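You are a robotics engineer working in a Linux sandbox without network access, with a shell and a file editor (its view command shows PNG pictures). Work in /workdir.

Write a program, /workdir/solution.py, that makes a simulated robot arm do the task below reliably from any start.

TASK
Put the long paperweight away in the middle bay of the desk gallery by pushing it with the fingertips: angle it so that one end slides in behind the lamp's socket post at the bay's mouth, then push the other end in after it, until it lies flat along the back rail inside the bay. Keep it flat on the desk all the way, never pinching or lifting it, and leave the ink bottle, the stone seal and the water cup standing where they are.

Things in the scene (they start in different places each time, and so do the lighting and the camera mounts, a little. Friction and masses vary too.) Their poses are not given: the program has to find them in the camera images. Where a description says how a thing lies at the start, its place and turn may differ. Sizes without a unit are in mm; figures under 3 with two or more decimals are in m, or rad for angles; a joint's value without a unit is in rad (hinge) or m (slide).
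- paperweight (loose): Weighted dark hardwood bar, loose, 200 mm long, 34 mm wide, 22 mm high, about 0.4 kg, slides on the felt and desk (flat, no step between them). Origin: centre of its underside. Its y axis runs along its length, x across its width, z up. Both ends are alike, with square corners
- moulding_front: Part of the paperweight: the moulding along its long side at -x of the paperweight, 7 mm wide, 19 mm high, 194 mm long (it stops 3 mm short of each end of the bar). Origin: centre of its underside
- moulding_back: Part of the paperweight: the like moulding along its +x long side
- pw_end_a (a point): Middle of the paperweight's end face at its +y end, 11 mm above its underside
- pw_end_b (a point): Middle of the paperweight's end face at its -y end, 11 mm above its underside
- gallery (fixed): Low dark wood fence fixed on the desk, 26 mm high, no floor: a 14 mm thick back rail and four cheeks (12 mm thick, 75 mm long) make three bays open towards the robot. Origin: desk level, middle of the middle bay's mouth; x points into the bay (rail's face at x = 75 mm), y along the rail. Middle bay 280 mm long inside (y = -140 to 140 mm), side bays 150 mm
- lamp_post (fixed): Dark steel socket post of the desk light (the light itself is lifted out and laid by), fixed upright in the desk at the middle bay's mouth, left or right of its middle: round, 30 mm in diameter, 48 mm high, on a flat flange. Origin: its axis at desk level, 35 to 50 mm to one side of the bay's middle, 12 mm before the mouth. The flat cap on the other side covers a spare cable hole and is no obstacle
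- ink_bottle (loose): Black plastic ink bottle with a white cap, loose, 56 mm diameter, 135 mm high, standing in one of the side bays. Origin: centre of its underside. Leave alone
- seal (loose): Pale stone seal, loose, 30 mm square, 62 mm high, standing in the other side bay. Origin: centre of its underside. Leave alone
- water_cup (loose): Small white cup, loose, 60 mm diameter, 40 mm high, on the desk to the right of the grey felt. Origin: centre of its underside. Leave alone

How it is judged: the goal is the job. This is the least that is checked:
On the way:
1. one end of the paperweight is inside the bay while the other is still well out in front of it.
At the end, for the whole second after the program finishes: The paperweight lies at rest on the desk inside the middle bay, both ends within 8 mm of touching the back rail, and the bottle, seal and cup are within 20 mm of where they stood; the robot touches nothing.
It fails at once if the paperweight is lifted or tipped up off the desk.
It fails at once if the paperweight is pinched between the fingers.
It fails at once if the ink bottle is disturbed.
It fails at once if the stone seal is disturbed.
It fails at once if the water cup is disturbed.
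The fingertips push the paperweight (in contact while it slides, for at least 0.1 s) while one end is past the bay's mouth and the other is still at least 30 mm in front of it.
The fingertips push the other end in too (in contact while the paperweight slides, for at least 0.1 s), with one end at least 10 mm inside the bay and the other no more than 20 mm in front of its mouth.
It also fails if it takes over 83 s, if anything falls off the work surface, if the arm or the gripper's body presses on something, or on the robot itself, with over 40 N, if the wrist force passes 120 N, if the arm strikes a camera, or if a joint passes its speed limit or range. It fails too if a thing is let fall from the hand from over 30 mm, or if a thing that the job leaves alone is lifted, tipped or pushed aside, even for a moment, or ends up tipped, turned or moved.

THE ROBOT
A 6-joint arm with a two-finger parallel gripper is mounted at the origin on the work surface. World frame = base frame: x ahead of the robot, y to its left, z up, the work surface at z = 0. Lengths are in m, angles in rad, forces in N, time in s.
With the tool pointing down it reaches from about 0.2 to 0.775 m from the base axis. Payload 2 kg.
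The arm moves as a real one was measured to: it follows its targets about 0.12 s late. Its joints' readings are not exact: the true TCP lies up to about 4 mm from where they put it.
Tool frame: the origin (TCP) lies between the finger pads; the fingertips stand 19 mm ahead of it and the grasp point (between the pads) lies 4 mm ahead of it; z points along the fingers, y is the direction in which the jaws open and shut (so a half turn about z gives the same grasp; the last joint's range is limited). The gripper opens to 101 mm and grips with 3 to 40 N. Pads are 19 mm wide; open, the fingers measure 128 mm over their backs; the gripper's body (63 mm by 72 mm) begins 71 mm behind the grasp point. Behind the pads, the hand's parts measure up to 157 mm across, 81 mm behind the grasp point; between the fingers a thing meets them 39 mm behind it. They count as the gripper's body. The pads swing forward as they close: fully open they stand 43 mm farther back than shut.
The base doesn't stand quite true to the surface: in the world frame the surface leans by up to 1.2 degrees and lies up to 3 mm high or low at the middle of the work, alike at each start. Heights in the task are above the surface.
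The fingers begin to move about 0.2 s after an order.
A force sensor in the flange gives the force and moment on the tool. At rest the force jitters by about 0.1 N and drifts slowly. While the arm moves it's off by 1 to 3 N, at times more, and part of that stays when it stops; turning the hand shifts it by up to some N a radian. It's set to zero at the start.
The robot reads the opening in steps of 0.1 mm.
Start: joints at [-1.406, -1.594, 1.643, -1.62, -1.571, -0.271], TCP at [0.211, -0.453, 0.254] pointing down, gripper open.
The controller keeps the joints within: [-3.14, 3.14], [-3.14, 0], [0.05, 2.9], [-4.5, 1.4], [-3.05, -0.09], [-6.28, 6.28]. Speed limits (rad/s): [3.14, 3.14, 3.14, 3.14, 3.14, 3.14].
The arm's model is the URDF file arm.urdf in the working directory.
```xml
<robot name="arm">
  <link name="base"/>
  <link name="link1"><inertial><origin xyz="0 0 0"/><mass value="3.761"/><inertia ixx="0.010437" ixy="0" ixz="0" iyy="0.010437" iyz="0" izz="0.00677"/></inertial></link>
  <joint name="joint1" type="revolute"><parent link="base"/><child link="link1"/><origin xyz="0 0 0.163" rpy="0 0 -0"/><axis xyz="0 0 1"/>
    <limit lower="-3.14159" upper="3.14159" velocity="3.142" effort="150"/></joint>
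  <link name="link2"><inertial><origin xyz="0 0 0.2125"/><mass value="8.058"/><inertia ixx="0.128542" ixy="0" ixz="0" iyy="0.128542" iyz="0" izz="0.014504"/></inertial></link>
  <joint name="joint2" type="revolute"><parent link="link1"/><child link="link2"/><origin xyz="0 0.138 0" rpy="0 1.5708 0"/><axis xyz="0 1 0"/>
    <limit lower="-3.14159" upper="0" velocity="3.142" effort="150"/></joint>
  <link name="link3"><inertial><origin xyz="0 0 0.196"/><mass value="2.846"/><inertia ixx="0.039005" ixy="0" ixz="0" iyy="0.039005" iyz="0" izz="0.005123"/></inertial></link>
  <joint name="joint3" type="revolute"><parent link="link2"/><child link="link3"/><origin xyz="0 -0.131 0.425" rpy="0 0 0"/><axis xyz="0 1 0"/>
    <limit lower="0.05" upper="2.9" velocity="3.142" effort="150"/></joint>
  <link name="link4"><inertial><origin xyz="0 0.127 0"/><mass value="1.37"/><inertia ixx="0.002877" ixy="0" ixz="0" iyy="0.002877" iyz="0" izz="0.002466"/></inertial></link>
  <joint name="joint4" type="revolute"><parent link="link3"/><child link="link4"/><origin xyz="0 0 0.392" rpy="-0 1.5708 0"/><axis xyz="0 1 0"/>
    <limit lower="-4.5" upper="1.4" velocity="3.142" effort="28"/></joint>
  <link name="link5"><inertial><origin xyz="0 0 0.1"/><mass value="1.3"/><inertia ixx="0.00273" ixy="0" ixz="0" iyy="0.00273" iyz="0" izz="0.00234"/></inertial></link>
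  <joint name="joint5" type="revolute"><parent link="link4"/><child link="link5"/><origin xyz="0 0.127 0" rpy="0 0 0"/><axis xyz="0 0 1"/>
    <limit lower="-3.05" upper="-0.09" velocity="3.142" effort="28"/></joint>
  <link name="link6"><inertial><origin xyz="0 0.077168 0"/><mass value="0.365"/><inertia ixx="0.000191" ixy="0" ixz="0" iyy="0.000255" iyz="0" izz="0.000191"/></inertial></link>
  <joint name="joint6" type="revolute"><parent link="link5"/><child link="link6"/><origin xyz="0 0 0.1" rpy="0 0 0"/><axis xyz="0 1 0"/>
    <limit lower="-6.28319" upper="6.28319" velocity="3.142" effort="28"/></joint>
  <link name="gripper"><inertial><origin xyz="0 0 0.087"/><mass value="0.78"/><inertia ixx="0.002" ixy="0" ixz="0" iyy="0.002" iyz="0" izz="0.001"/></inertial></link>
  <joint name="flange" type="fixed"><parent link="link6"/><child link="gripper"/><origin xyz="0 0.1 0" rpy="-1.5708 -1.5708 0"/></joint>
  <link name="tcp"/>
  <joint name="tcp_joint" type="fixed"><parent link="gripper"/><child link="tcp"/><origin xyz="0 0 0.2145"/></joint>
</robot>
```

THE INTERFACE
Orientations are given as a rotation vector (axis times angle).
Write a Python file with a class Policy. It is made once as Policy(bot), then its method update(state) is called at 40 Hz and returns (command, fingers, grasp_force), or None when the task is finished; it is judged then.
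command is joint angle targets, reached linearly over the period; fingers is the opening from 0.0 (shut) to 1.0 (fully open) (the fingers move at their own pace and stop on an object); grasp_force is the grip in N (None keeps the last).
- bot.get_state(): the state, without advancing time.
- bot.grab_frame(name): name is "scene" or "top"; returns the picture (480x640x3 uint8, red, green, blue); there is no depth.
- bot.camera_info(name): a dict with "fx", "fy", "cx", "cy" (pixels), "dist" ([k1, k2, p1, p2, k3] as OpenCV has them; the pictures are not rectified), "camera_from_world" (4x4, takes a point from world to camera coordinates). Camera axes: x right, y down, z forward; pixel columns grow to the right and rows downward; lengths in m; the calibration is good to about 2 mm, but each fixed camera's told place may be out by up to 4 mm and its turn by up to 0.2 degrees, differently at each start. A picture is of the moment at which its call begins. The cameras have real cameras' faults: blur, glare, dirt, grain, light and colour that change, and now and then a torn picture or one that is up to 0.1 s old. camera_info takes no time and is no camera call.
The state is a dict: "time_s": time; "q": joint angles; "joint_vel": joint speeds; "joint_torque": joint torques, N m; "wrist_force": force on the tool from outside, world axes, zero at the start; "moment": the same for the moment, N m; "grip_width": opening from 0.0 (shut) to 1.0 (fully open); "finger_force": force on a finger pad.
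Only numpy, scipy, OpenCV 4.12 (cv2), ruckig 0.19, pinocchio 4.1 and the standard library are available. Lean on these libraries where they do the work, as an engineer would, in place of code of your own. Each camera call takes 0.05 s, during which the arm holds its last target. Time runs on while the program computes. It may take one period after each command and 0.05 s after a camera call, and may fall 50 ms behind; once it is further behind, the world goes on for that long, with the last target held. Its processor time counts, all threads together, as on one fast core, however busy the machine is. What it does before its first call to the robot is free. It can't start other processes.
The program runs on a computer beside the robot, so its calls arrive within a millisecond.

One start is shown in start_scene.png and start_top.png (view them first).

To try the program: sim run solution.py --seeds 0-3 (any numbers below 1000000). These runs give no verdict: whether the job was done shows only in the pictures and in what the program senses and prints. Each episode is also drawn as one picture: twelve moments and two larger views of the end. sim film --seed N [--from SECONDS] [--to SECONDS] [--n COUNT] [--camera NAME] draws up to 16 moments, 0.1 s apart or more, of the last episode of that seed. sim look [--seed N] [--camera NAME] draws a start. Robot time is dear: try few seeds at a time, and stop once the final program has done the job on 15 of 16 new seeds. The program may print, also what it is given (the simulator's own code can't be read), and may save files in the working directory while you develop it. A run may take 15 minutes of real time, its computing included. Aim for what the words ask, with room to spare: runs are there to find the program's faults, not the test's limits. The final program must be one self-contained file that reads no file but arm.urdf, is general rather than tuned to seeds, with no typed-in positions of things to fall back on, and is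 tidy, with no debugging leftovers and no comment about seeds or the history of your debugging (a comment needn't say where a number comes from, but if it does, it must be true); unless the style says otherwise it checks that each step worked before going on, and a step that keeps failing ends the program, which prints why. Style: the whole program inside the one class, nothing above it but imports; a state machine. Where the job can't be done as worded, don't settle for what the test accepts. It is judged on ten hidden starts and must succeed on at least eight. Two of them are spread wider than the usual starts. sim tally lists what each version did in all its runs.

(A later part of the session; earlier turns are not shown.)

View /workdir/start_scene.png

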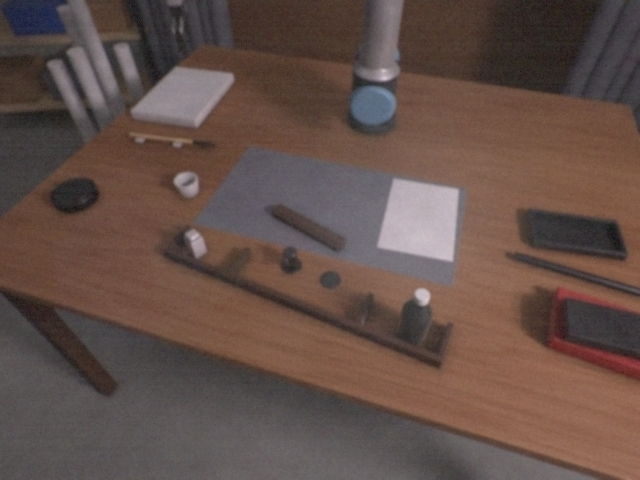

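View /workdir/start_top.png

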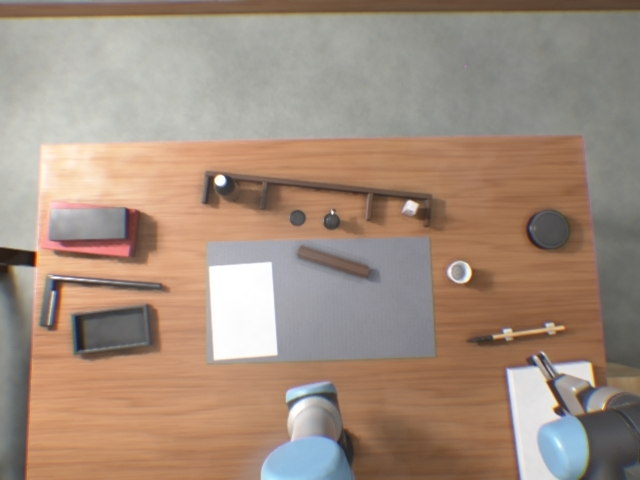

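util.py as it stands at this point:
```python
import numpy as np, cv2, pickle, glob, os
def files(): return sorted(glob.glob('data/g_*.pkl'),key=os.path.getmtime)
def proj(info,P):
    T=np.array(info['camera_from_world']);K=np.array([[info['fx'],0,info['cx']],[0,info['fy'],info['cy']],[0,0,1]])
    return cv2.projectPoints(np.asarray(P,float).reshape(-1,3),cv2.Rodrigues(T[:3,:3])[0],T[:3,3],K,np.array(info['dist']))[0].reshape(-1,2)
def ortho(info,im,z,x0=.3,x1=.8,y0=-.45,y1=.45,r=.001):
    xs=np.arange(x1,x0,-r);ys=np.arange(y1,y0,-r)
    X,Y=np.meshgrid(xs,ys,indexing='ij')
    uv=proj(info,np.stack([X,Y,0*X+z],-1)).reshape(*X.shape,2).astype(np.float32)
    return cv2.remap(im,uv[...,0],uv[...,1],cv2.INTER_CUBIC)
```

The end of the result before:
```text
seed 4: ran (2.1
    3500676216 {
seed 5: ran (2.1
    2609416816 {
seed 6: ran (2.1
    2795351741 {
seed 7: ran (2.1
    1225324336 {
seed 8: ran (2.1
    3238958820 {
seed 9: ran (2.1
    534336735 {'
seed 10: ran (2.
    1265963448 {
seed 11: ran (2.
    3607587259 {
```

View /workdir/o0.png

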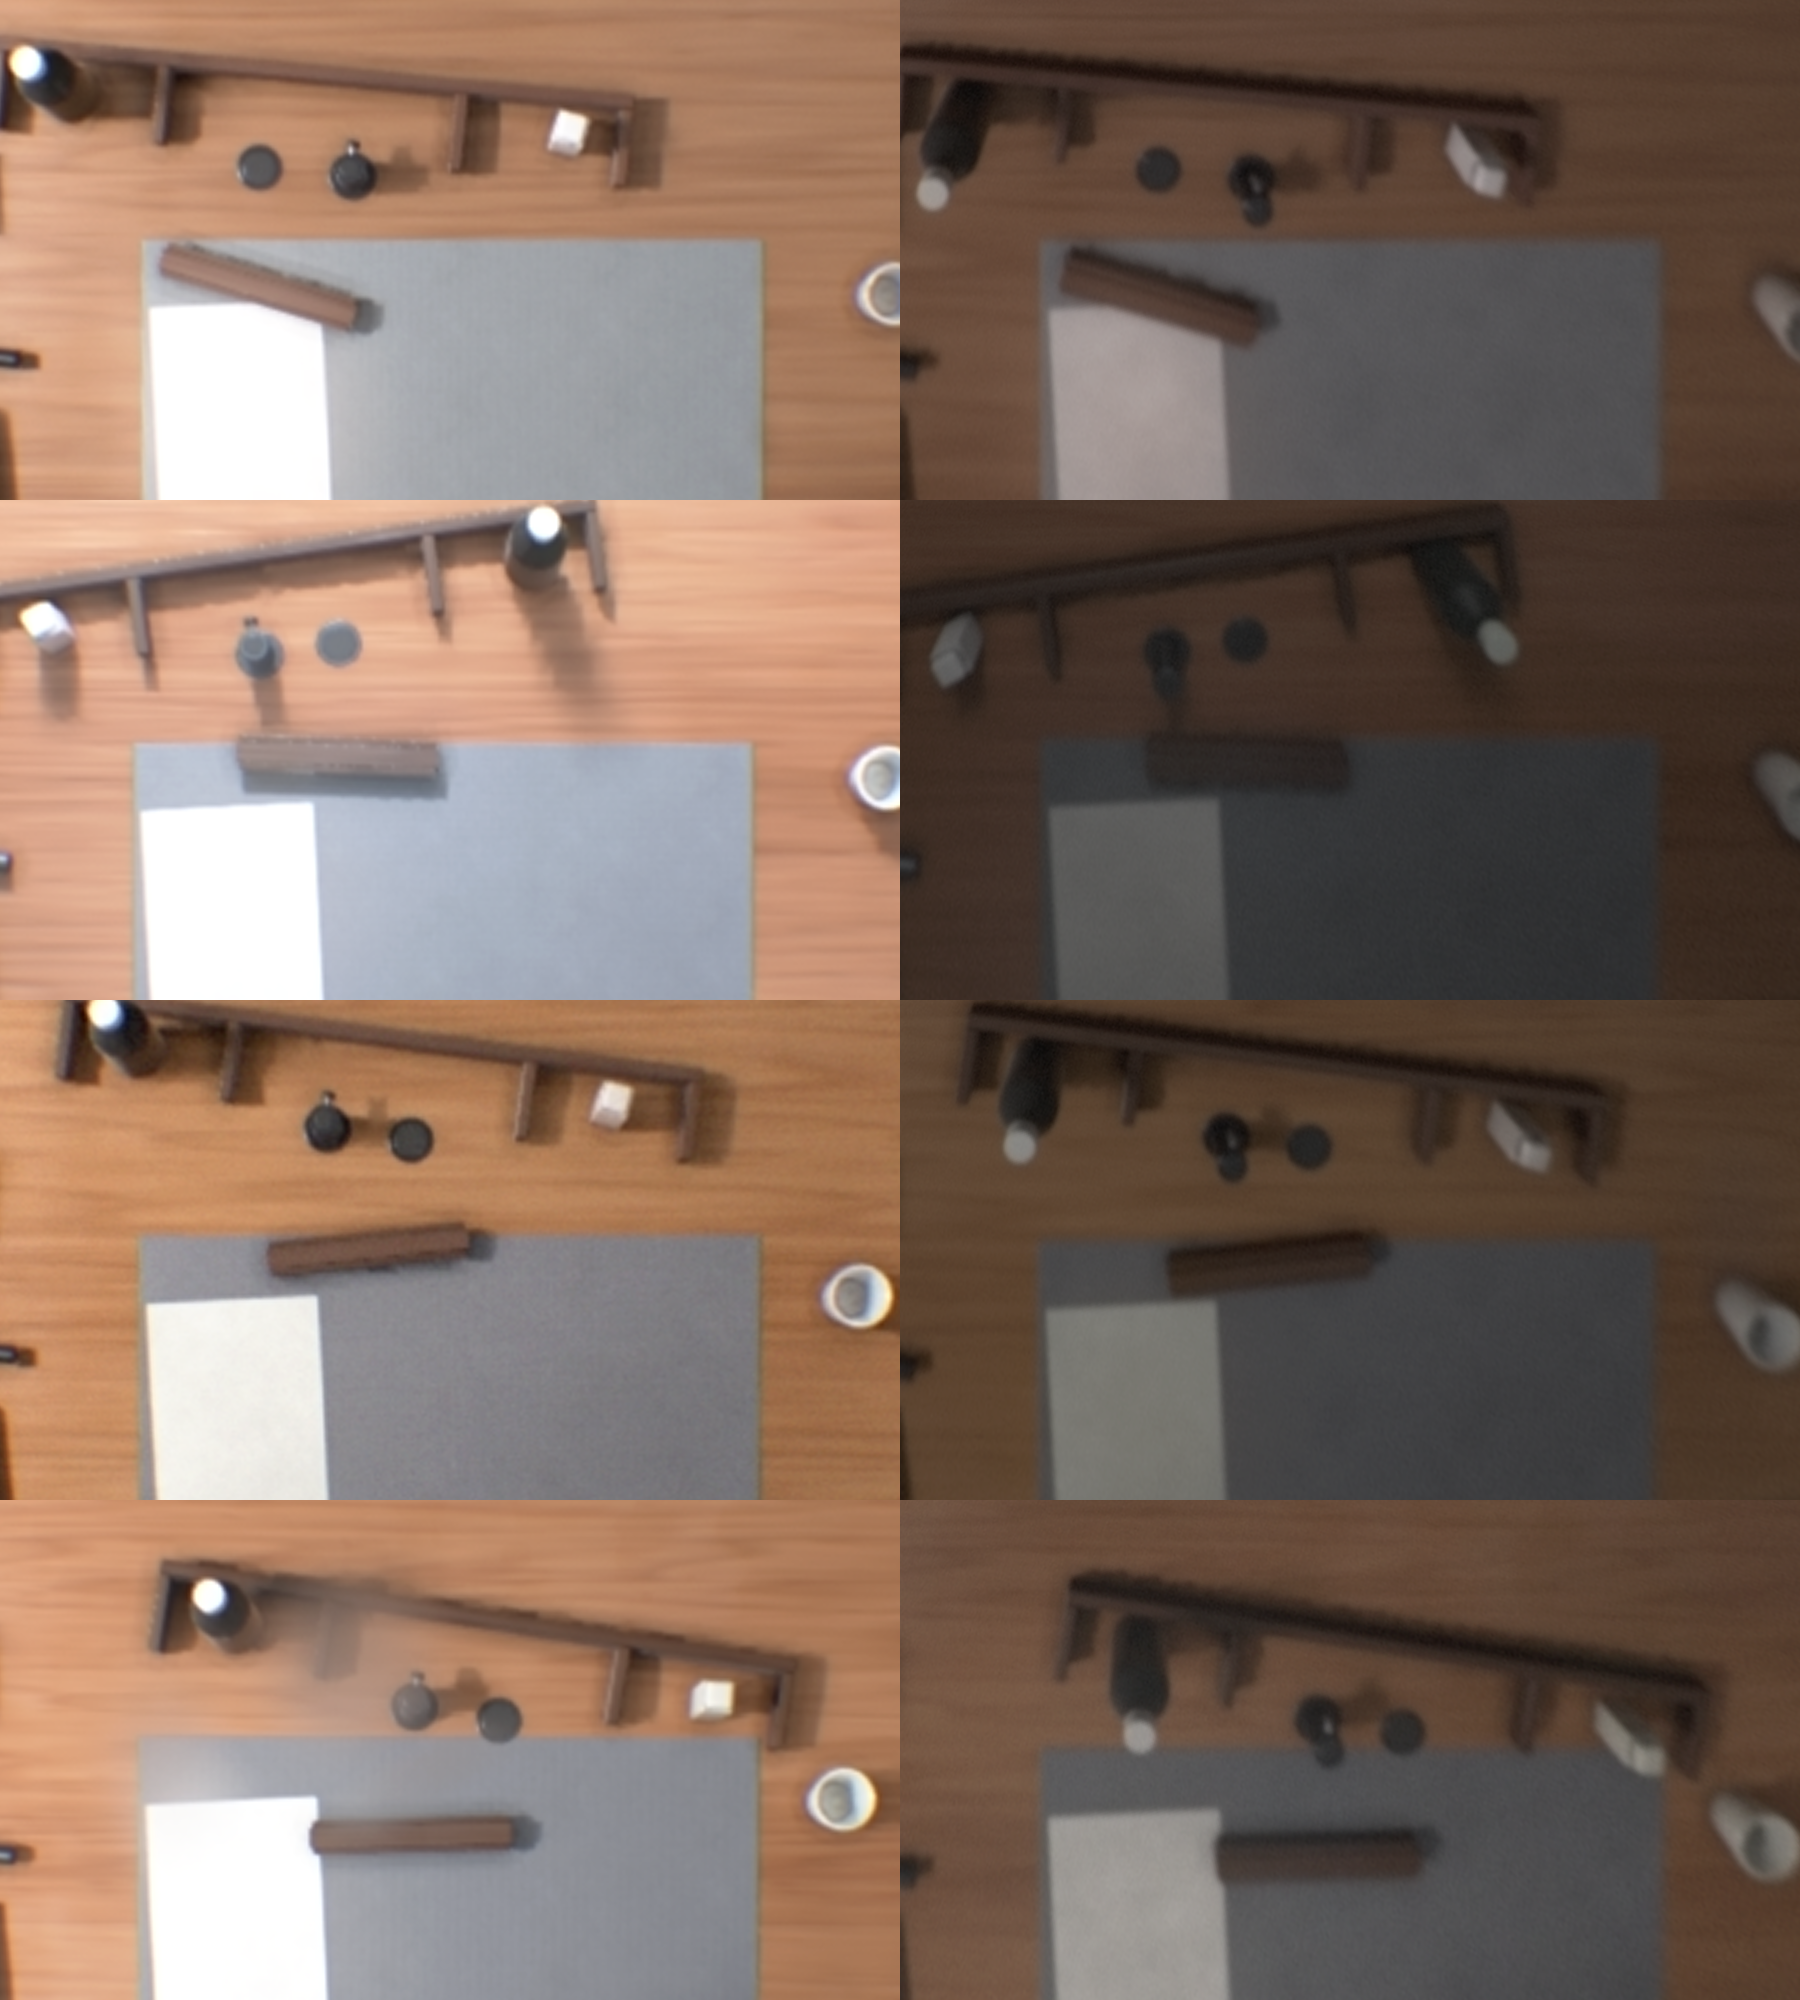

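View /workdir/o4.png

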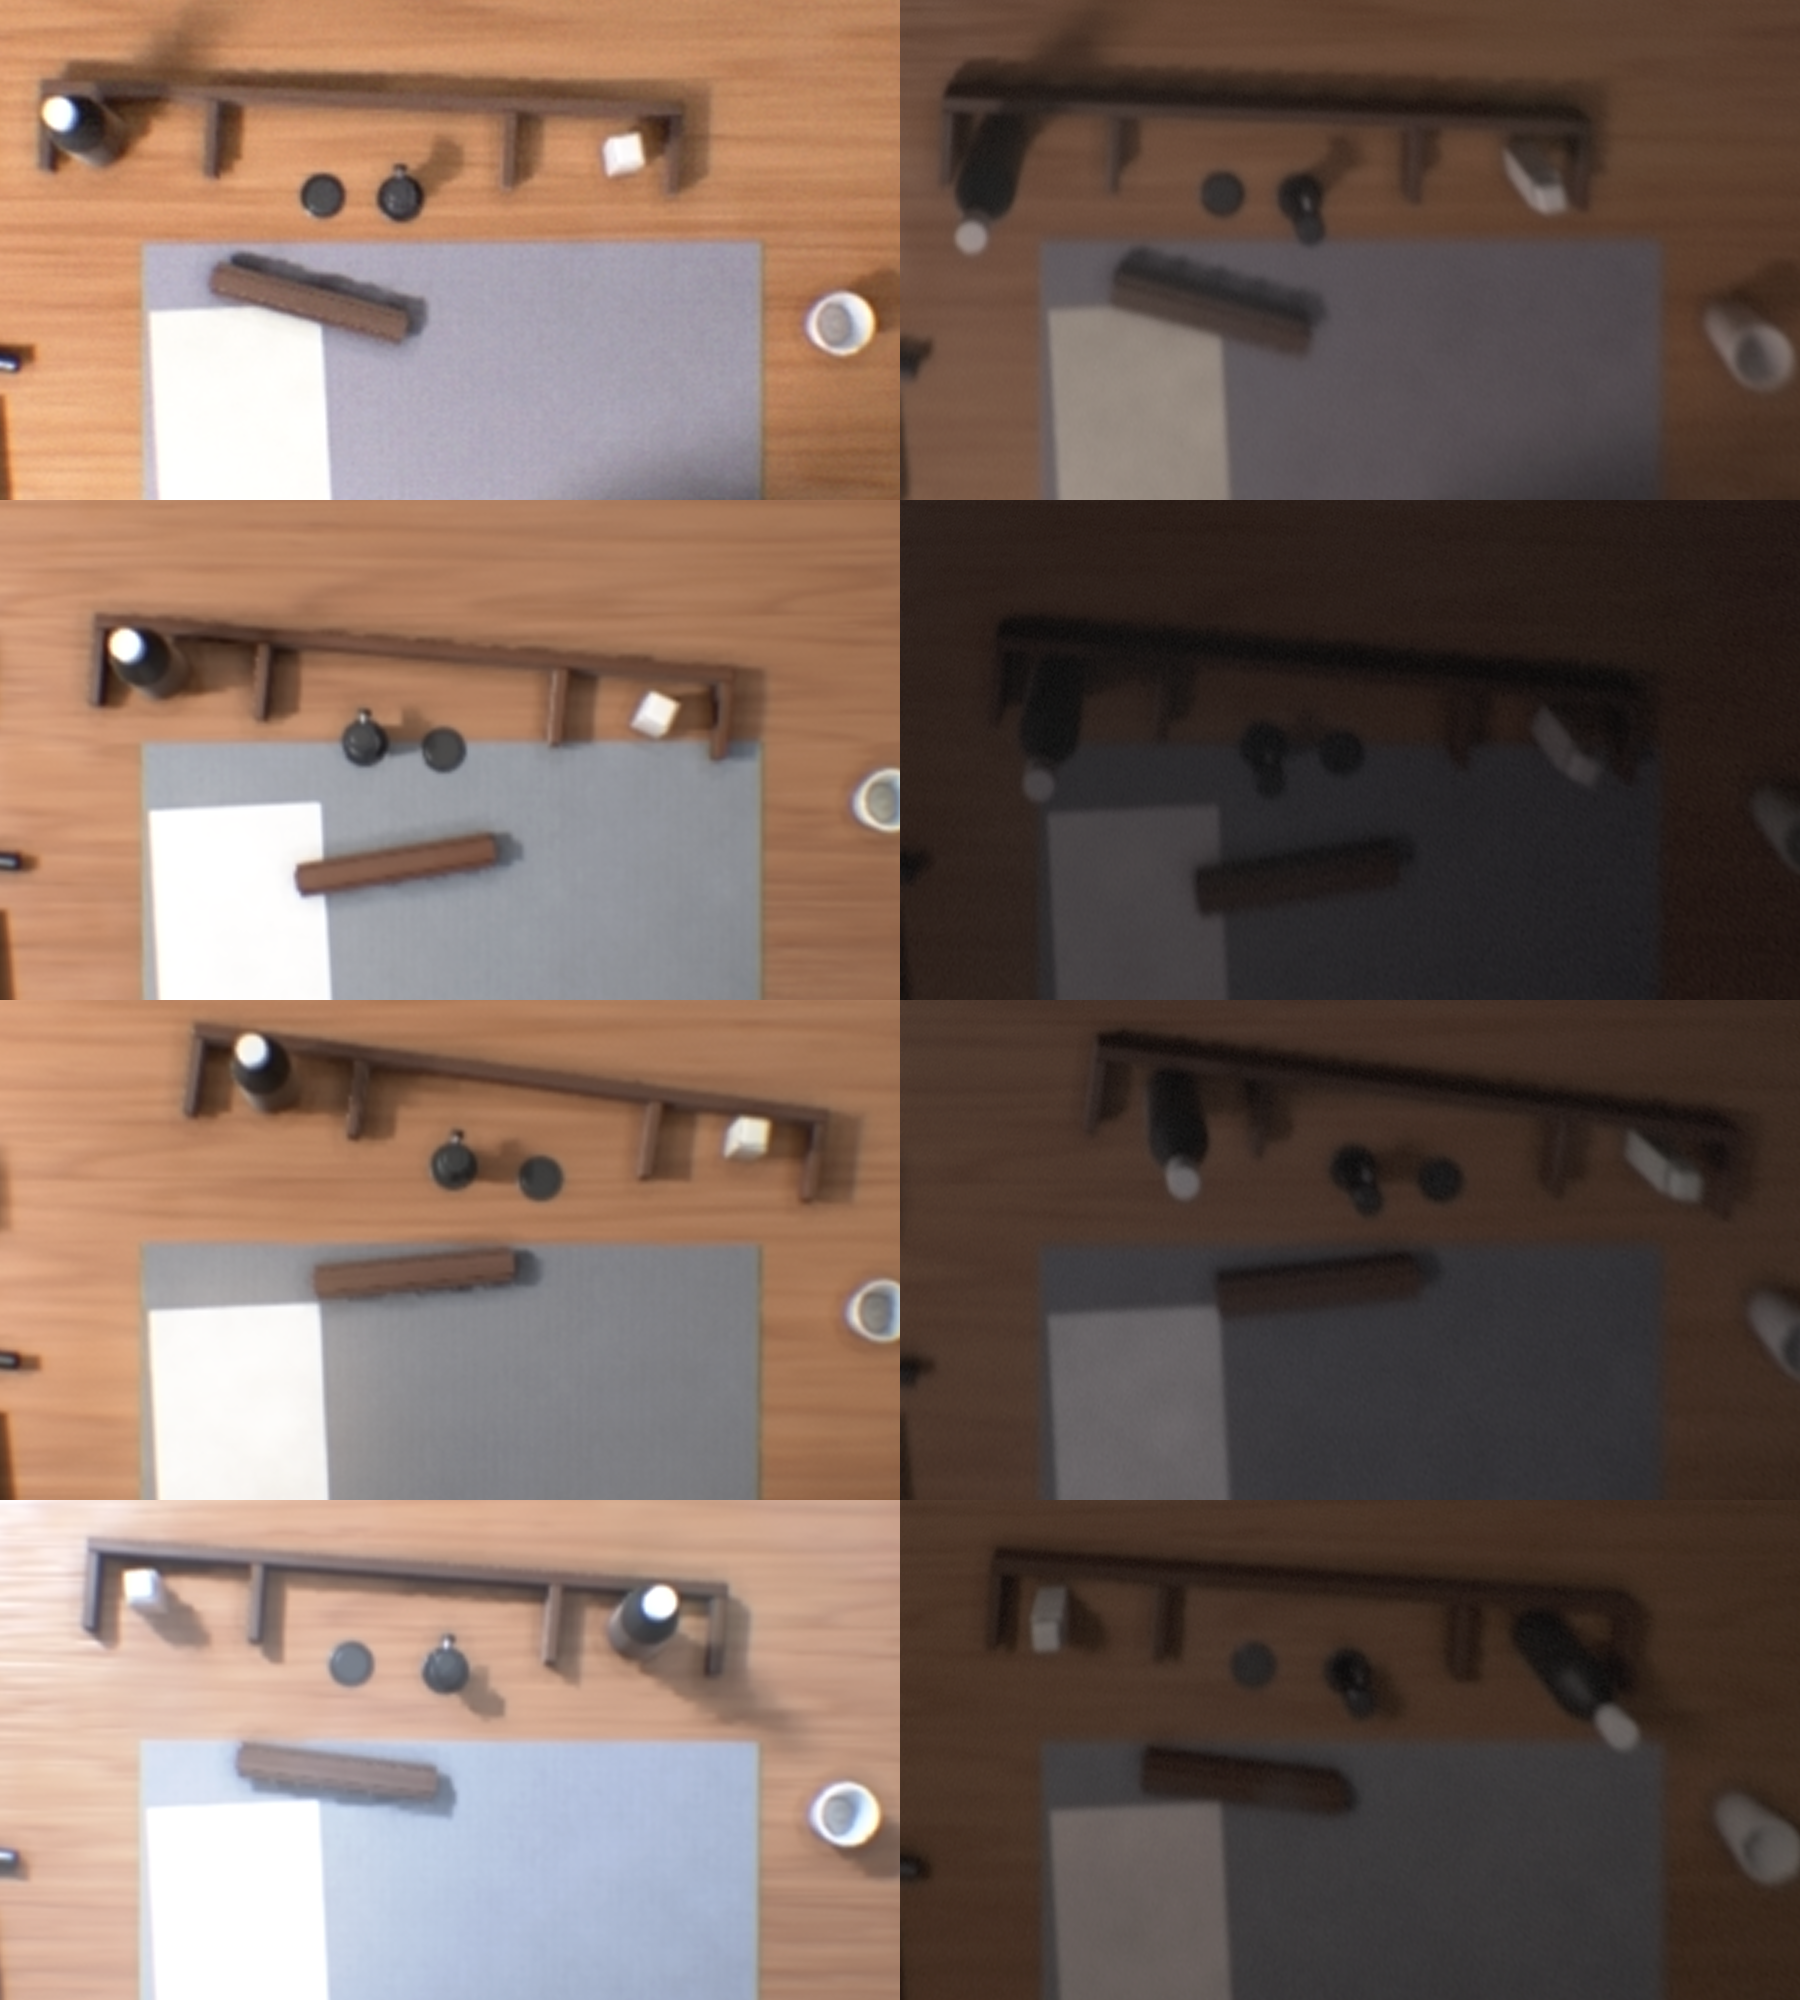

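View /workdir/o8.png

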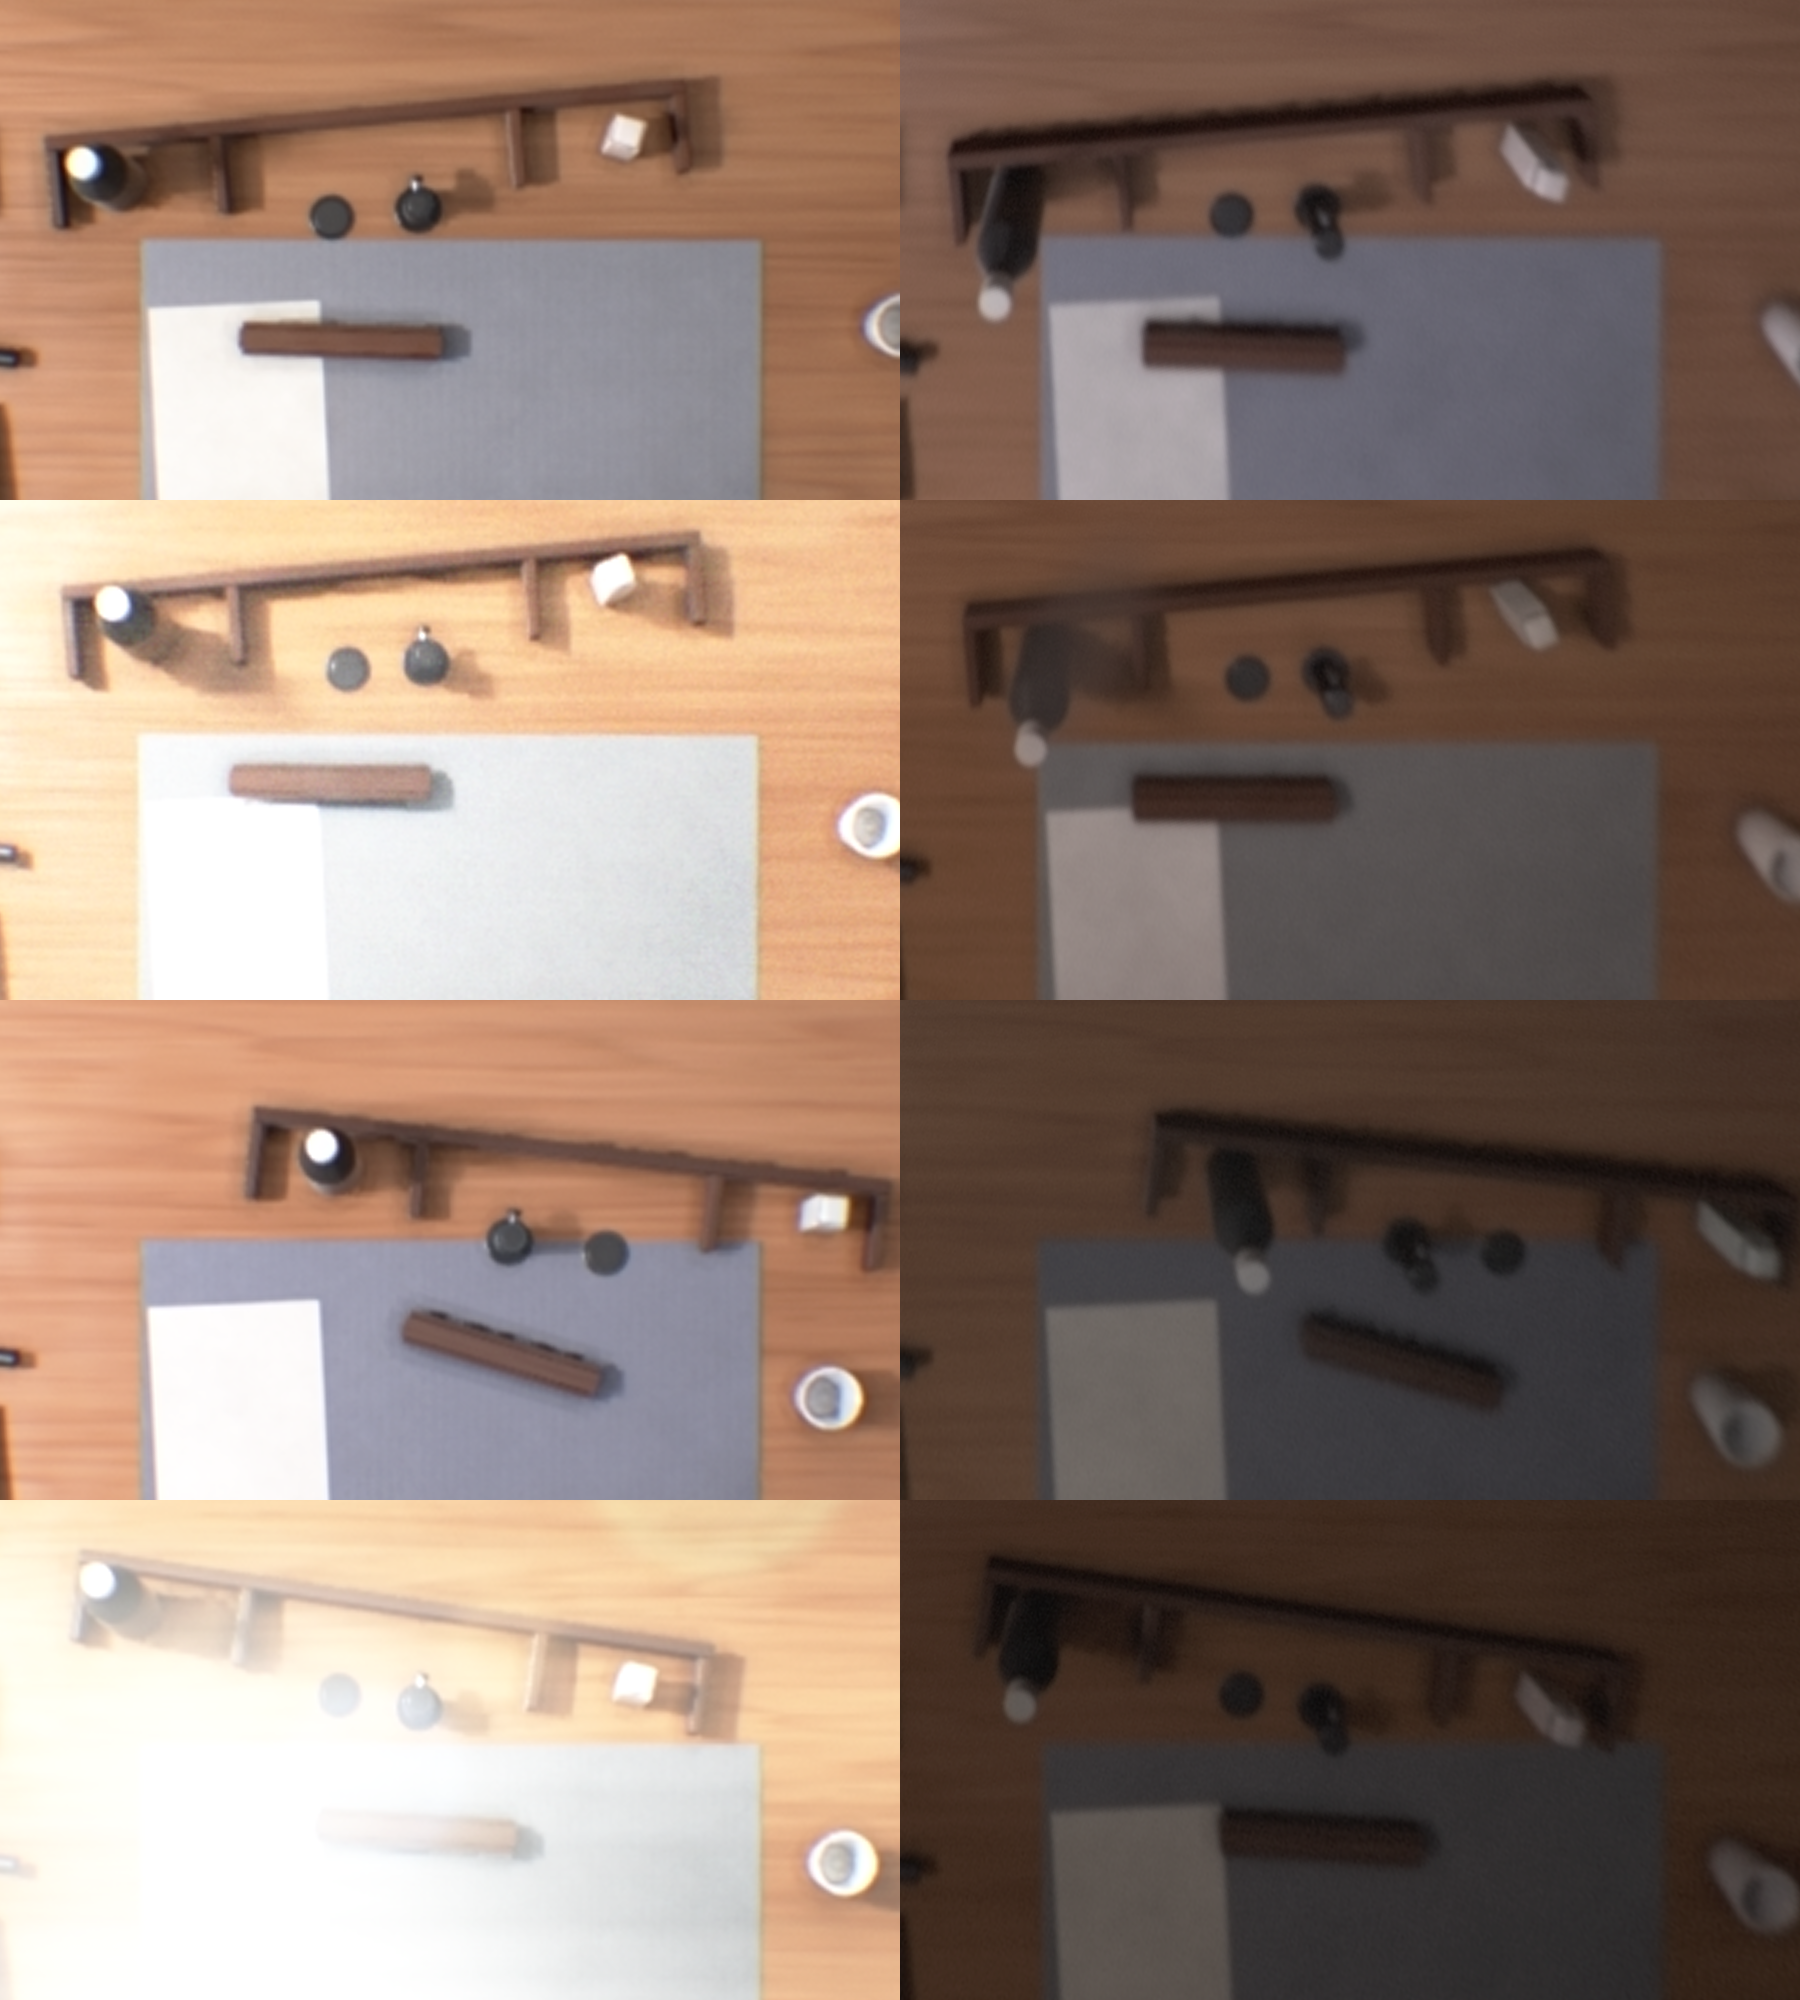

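```bash
cd /workdir; cat > probe.py <<'E'
import numpy as np, pickle, pinocchio as pin
from ruckig import Ruckig, InputParameter, Trajectory
class Policy:
    def __init__(s, bot):
        s.m=pin.buildModelFromUrdf('arm.urdf'); s.d=s.m.createData(); s.f=s.m.getFrameId('tcp')
        s.bot=bot; s.g=None; s.open=0.; s.log=[]; s.pics=[]
    def fk(s,q):
        pin.framesForwardKinematics(s.m,s.d,q); return s.d.oMf[s.f].copy()
    def ik(s,p):
        c,n=np.cos(p[3]),np.sin(p[3]); R=np.array([[c,n,0],[n,-c,0],[0,0,-1.]]); q=s.q.copy()
        for i in range(20):
            T=s.fk(q); e=np.r_[p[:3]-T.translation,pin.log3(R@T.rotation.T)]
            if abs(e).max()<1e-6:break
            q+=np.linalg.solve(pin.computeFrameJacobian(s.m,s.d,q,s.f,pin.LOCAL_WORLD_ALIGNED),e)
        return q
    def move(s,p,v=.4):
        i=InputParameter(4);i.current_position=list(s.p);i.target_position=list(p);i.max_velocity=[v,v,v,2];i.max_acceleration=[1,1,1,5];i.max_jerk=[8,8,8,40]
        t=Trajectory(4);Ruckig(4).calculate(i,t)
        for k in np.arange(.025,t.duration+.025,.025):
            s.p=np.array(t.at_time(min(k,t.duration))[0]);yield
    def wait(s,t):
        for i in range(int(t*40)):yield
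    def touch(s):
        yield from s.wait(.3)
        f0=s.st['wrist_force'].copy()
        while s.st['wrist_force'][2]-f0[2]<4:
            s.p=s.p-[0,0,.012/40,0];yield
        z=s.fk(s.st['q']).translation.copy(); c=s.p[2]; s.p[2]=z[2]; F=[]
        for i in range(12):
            yield; F.append(s.st['wrist_force'][2]-f0[2])
        print('touch',s.open,s.st['grip_width'],z.round(4),round(c,4),np.round(F,1),s.st['time_s'])
        yield from s.move(s.p+[0,0,.004,0]); yield from s.wait(.2)
        s.pics.append((s.st,[s.bot.grab_frame('scene') for i in range(3)],s.bot.grab_frame('top')))
        return z[2]
    def run(s):
        T=s.fk(s.q);print(T)
        s.p=np.r_[T.translation,np.arctan2(T.rotation[1,0],T.rotation[0,0])]
        yaw=0 if abs(s.p[3])<1.6 else np.pi*np.sign(s.p[3])
        yield from s.move([.36,-.2,.12,yaw])
        yield from s.move([.36,-.2,.06,yaw])
        z=yield from s.touch()
        for x,y in[(.36,.2),(.47,-.2),(.58,-.22)]:
            yield from s.move(s.p+[0,0,.06,0]);yield from s.move([x,y,s.p[2],yaw]);yield from s.move([x,y,z+.012,yaw])
            yield from s.touch()
        yield from s.move(s.p+[0,0,.06,0]);yield from s.move([.47,-.2,s.p[2],yaw]);yield from s.move([.47,-.2,z+.012,yaw])
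        for o in(.4,.7,.85):
            s.open=o;yield from s.wait(1)
            yield from s.touch()
        pickle.dump((s.log,s.pics,s.bot.camera_info('scene')),open('data/probe.pkl','wb'))
    def update(s,st):
        s.st=st
        if s.g is None: s.q=st['q'].copy(); s.g=s.run()
        try: next(s.g)
        except StopIteration: return None
        s.q=s.ik(s.p); s.log.append((st,s.p.copy()))
        return s.q,s.open,10
E
time sim run probe.py --seeds 0; ls pics
```

```text
seed 0: ran (35.7 s)
  peaks (forces smoothed over 0.04 s; joint_speed as a share of its limit): {'wrist_N': 26.28, 'joint_speed': 0.36}
  printed:
      R =
        0.422139    -0.906531 -7.55499e-06
       -0.906531    -0.422139  1.47153e-06
    -4.52324e-06  6.22764e-06           -1
      p =  0.211069 -0.453258  0.253989
    
    touch 0.0 0.0 [ 0.36   -0.2     0.0166] 0.0153 [29.1 29.7 18.2 11.2  8.   6.3  5.2  4.7  4.4  4.1  3.9  3.6] 6.15
    touch 0.0 0.0 [0.36   0.2    0.0162] 0.0148 [31.  30.4 17.9 10.6  7.2  5.5  4.6  3.9  3.5  3.4  3.2  3.1] 11.35
    touch 0.0 0.0 [ 0.47   -0.2     0.0174] 0.016 [20.2 18.9 10.5  6.2  4.2  2.8  2.6  2.2  1.7  1.8  1.9  1.6] 16.45
    touch 0.0 0.0 [ 0.58  -0.22   0.018] 0.0166 [16.3 14.3  8.2  5.2  3.5  2.9  2.3  2.1  2.1  2.2  2.   2. ] 20.8
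    touch 0.4 0.4 [ 0.47   -0.2     0.0123] 0.0109 [17.8 18.2 10.4  6.1  4.2  3.1  2.8  2.3  1.7  1.9  1.8  1.9] 26.625
    touch 0.7 0.7 [ 0.47   -0.2     0.0017] 0.0004 [18.9 19.9 11.9  8.2  6.1  5.1  4.6  4.1  3.9  3.6  3.4  3.6] 30.225
    touch 0.85 0.8500000000000001 [ 0.47   -0.2    -0.0076] -0.009 [20.6 21.2 13.2  8.9  6.8  5.5  4.8  4.4  4.3  4.1  4.1  4.2] 33.725
seed 0 drawn, picture: /workdir/pics/film_13_0.png
1 run
film_13_0.png

real	1m38.888s
user	0m0.077s
sys	0m0.047s
```

View /workdir/pics/film_13_0.png

```bash
cd /workdir; cat > v2.py <<'E'
from util import *
import pinocchio as pin
m=pin.buildModelFromUrdf('arm.urdf');d=m.createData();f=m.getFrameId('tcp')
def fk(q): pin.framesForwardKinematics(m,d,q); return d.oMf[f].translation.copy()
log,pics,info=pickle.load(open('data/probe.pkl','rb'))
o=[]
for st,sc,top in pics[1:]:
    p=fk(st['q']);u=proj(info,p)[0].astype(int)
    im=np.mean(sc,0)[u[1]-90:u[1]+30,u[0]-50:u[0]+50]
    o.append(cv2.resize((255*(im/160)**.7).clip(0,255).astype(np.uint8),None,fx=5,fy=5,interpolation=cv2.INTER_CUBIC))
cv2.imwrite('a.png',np.vstack([np.hstack(o[:3]),np.hstack(o[3:])])[...,::-1])
for st,p in log[::8][:70]: print(round(st['time_s'],2),(fk(st['q'])*1000).round(1),(p[:3]*1000).round(1),st['wrist_force'].round(1))
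E
python v2.py
```

View /workdir/a.png

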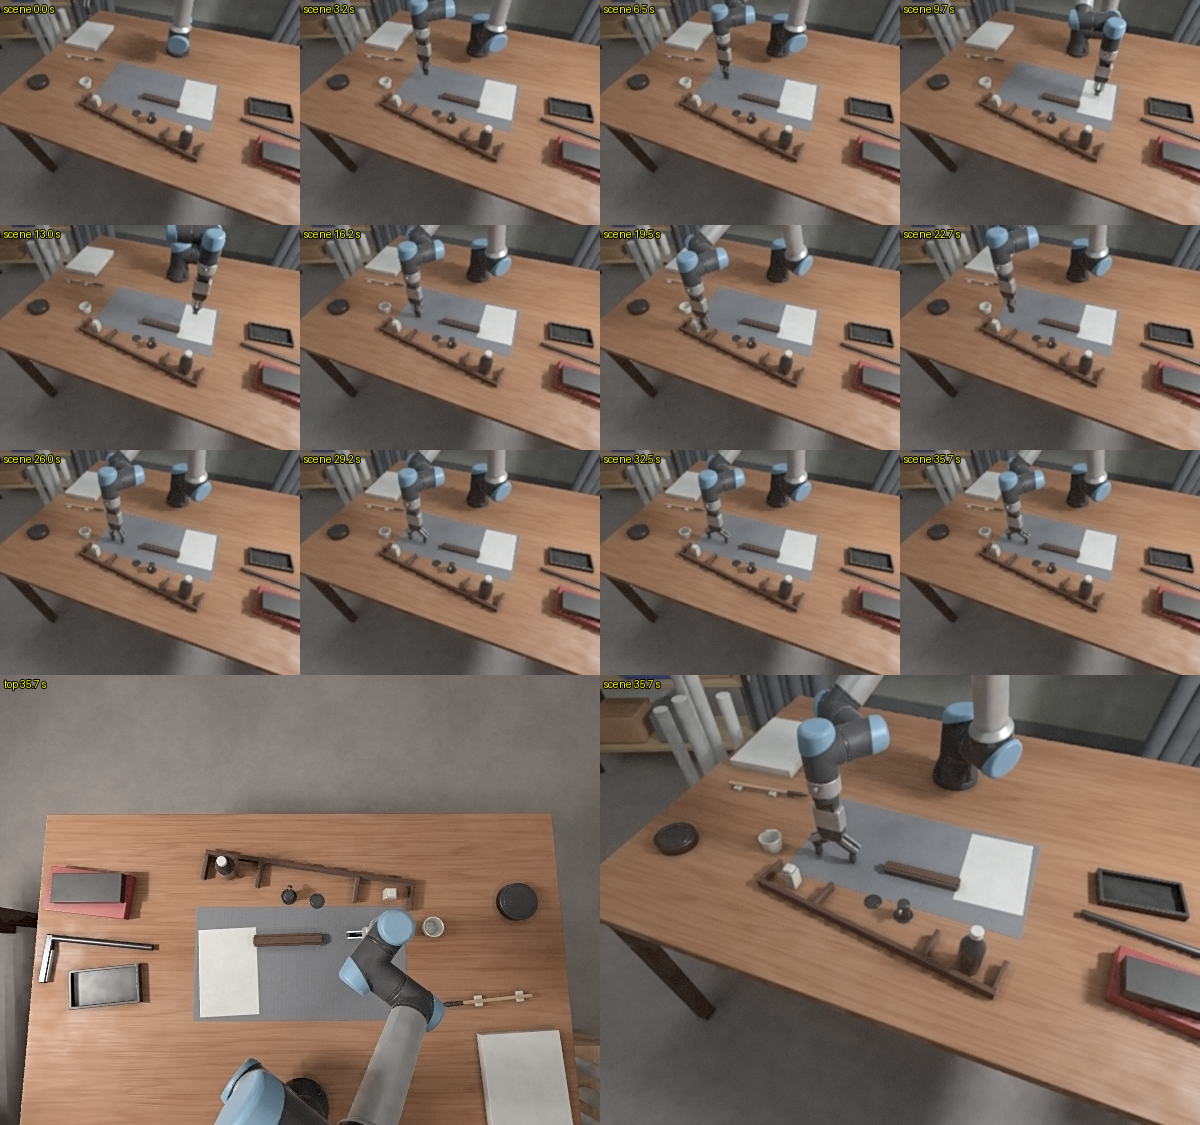

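```text
0.0 [ 211.1 -453.3  254. ] [ 211.1 -453.2  254. ] [0. 0. 0.]
0.2 [ 213.1 -451.4  252. ] [ 224.7 -439.4  240.7] [-1.9 -0.3  0.4]
0.4 [ 236.2 -425.1  230.5] [ 258.9 -386.9  210.4] [-2.8 -1.   0.8]
0.6 [ 270.8 -361.6  200.6] [ 293.5 -308.3  180. ] [-5.7 -0.9  0.1]
0.8 [ 305.7 -283.5  170.3] [ 328.1 -237.3  149.6] [-8.5 -0.7 -0.8]
1.0 [ 339.5 -224.2  140. ] [ 356.9 -203.1  123.1] [-9.7 -2.1 -1. ]
1.2 [ 358.2 -201.7  121.7] [ 360.  -200.   119.8] [-9.8 -3.1 -0.9]
1.4 [ 360.1 -200.2  116.7] [ 360.  -200.   102.1] [-10.7  -3.3   0.5]
1.6 [ 360.2 -200.2   89.7] [ 360.  -200.    67.6] [-10.7  -3.3  -0.1]
1.8 [ 359.8 -199.8   63.6] [ 360. -200.   60.] [-10.9  -4.2  -0.9]
2.0 [ 360.  -200.    60.1] [ 360. -200.   60.] [-10.6  -4.2  -0. ]
2.2 [ 360.  -200.    59.9] [ 360.  -200.    58.8] [-10.9  -3.9  -0.2]
2.4 [ 360. -200.   58.] [ 360.  -200.    56.4] [-10.9  -3.9  -0.3]
2.6 [ 360.  -200.    55.6] [ 360. -200.   54.] [-10.7  -4.2   0. ]
2.8 [ 360.  -200.    53.2] [ 360.  -200.    51.6] [-10.5  -4.3  -0.2]
3.0 [ 360.  -200.    50.8] [ 360.  -200.    49.2] [-10.7  -4.6  -0. ]
3.2 [ 360.  -200.    48.4] [ 360.  -200.    46.8] [-10.8  -4.5   0. ]
3.4 [ 360. -200.   46.] [ 360.  -200.    44.4] [-11.1  -4.3   0.2]
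3.6 [ 360.  -200.    43.6] [ 360. -200.   42.] [-11.3  -4.   -0.3]
3.8 [ 360.  -200.    41.2] [ 360.  -200.    39.6] [-10.8  -4.3  -0. ]
4.0 [ 360.  -200.    38.8] [ 360.  -200.    37.2] [-11.4  -3.8  -0. ]
4.2 [ 360.  -200.    36.4] [ 360.  -200.    34.8] [-10.8  -4.    0.3]
4.4 [ 360. -200.   34.] [ 360.  -200.    32.4] [-11.2  -4.1  -0.1]
4.6 [ 360.  -200.    31.6] [ 360. -200.   30.] [-10.6  -4.    0.1]
4.8 [ 360.  -200.    29.2] [ 360.  -200.    27.6] [-10.9  -4.1  -0.2]
5.0 [ 360.  -200.    26.8] [ 360.  -200.    25.2] [-11.   -4.2  -0. ]
5.2 [ 360.  -200.    24.4] [ 360.  -200.    22.8] [-11.2  -4.5  -0.1]
5.4 [ 360. -200.   22.] [ 360.  -200.    20.4] [-11.   -3.9  -0.3]
5.6 [ 360.  -200.    19.6] [ 360. -200.   18.] [-11.1  -4.4   0. ]
5.8 [ 360.  -200.    17.2] [ 360.  -200.    15.6] [-10.8  -4.   -0.1]
6.0 [ 360.  -200.    16.7] [ 360.  -200.    16.6] [-12.7  -2.2   5.9]
6.2 [ 360.  -200.    16.7] [ 360.  -200.    17.2] [-11.7  -3.1   3.4]
6.4 [ 360.  -200.    19.1] [ 360.  -200.    20.6] [-10.8  -4.3  -0.1]
6.6 [ 360.  -200.    20.6] [ 360.  -200.    20.6] [-10.8  -4.3   0. ]
7.0 [ 359.9 -199.9   21.7] [ 360.  -200.    30.7] [-11.   -3.8  -0.9]
7.2 [ 359.9 -199.9   42.1] [ 360.  -200.    65.9] [-10.9  -3.8  -0.7]
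7.4 [ 360.3 -200.3   73.1] [ 360.  -200.    80.6] [-10.8  -4.2   1.2]
7.6 [ 360.1 -199.9   80.4] [ 360.  -195.5   80.6] [-10.5  -4.2  -0.3]
7.8 [ 360.  -185.8   80.6] [ 360.  -158.    80.6] [-10.6  -5.1   0. ]
8.0 [ 360.5 -135.4   80.7] [360.  -85.   80.6] [-11.6  -5.3   0. ]
8.2 [360.9 -58.9  80.7] [360.   -5.   80.6] [-11.7  -3.9   0.3]
8.4 [361.   20.9  80.7] [360.   75.   80.6] [-10.9  -4.8   0.8]
8.6 [361.  100.4  80.8] [360.  150.5  80.6] [-10.3  -5.   -0.6]
8.8 [360.5 166.5  80.8] [360.  193.   80.6] [-10.2  -3.1  -0.5]
9.0 [360.  196.3  80.6] [360.  200.   80.6] [-11.   -4.    0.3]
9.2 [360.1 199.9  78.6] [360. 200.  67.] [-10.8  -4.7   0.7]
9.4 [360.3 200.1  55.7] [360.  200.   35.4] [-11.5  -4.5   0.8]
9.6 [359.8 199.9  31.8] [360.  200.   28.6] [-10.4  -4.7  -0. ]
9.8 [359.9 200.   28.7] [360.  200.   28.6] [-10.7  -4.4  -0.1]
10.0 [360.  200.   28.4] [360.  200.   27.1] [-10.7  -4.6   0.2]
10.2 [360.  200.   26.4] [360.  200.   24.7] [-10.8  -4.3   0. ]
10.4 [360. 200.  24.] [360.  200.   22.3] [-10.9  -4.    0.2]
10.6 [360.  200.   21.6] [360.  200.   19.9] [-10.4  -4.1   0.5]
10.8 [360.  200.   19.2] [360.  200.   17.5] [-11.   -4.3   0.2]
11.0 [360.  200.   16.8] [360.  200.   15.1] [-10.4  -4.1  -0.4]
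11.2 [360.  200.   16.2] [360.  200.   16.2] [-14.   -5.1   5.7]
11.4 [360.  200.   16.3] [360.  200.   16.7] [-12.7  -4.7   3.5]
11.6 [360.  200.   18.6] [360.  200.   20.2] [-11.1  -4.1   0.1]
11.8 [360.  200.   20.1] [360.  200.   20.2] [-10.4  -4.1  -0. ]
12.2 [359.9 200.   21.2] [360.  200.   30.3] [-10.5  -4.2  -0.6]
12.4 [359.9 200.   41.6] [360.  200.   65.5] [-11.6  -3.7  -1.5]
12.6 [360.4 200.1  72.6] [360.  200.   80.1] [-10.3  -3.7   1. ]
12.8 [360.3 199.8  79.9] [364.2 195.5  80.2] [-10.9  -3.4  -0.1]
13.0 [369.8 185.9  80.2] [380.6 158.   80.2] [-10.7  -3.3   0.2]
13.2 [386.5 135.6  80.2] [397.3  85.   80.2] [-11.1  -3.2   0.4]
13.4 [403.5  59.2  80.2] [414.    5.   80.2] [-10.7  -3.7  -0.4]
13.6 [420.2 -20.5  80.3] [430.6 -75.   80.2] [-11.1  -3.7  -1. ]
13.8 [ 436.8 -100.3   80.4] [ 447.3 -150.5   80.2] [-11.4  -5.6   0.9]
14.0 [ 453.  -166.6   80.3] [ 463.9 -193.    80.2] [-10.8  -4.5   0.8]
14.2 [ 467.2 -196.5   80.1] [ 470.  -200.    80.1] [-10.5  -4.7  -0.2]
```

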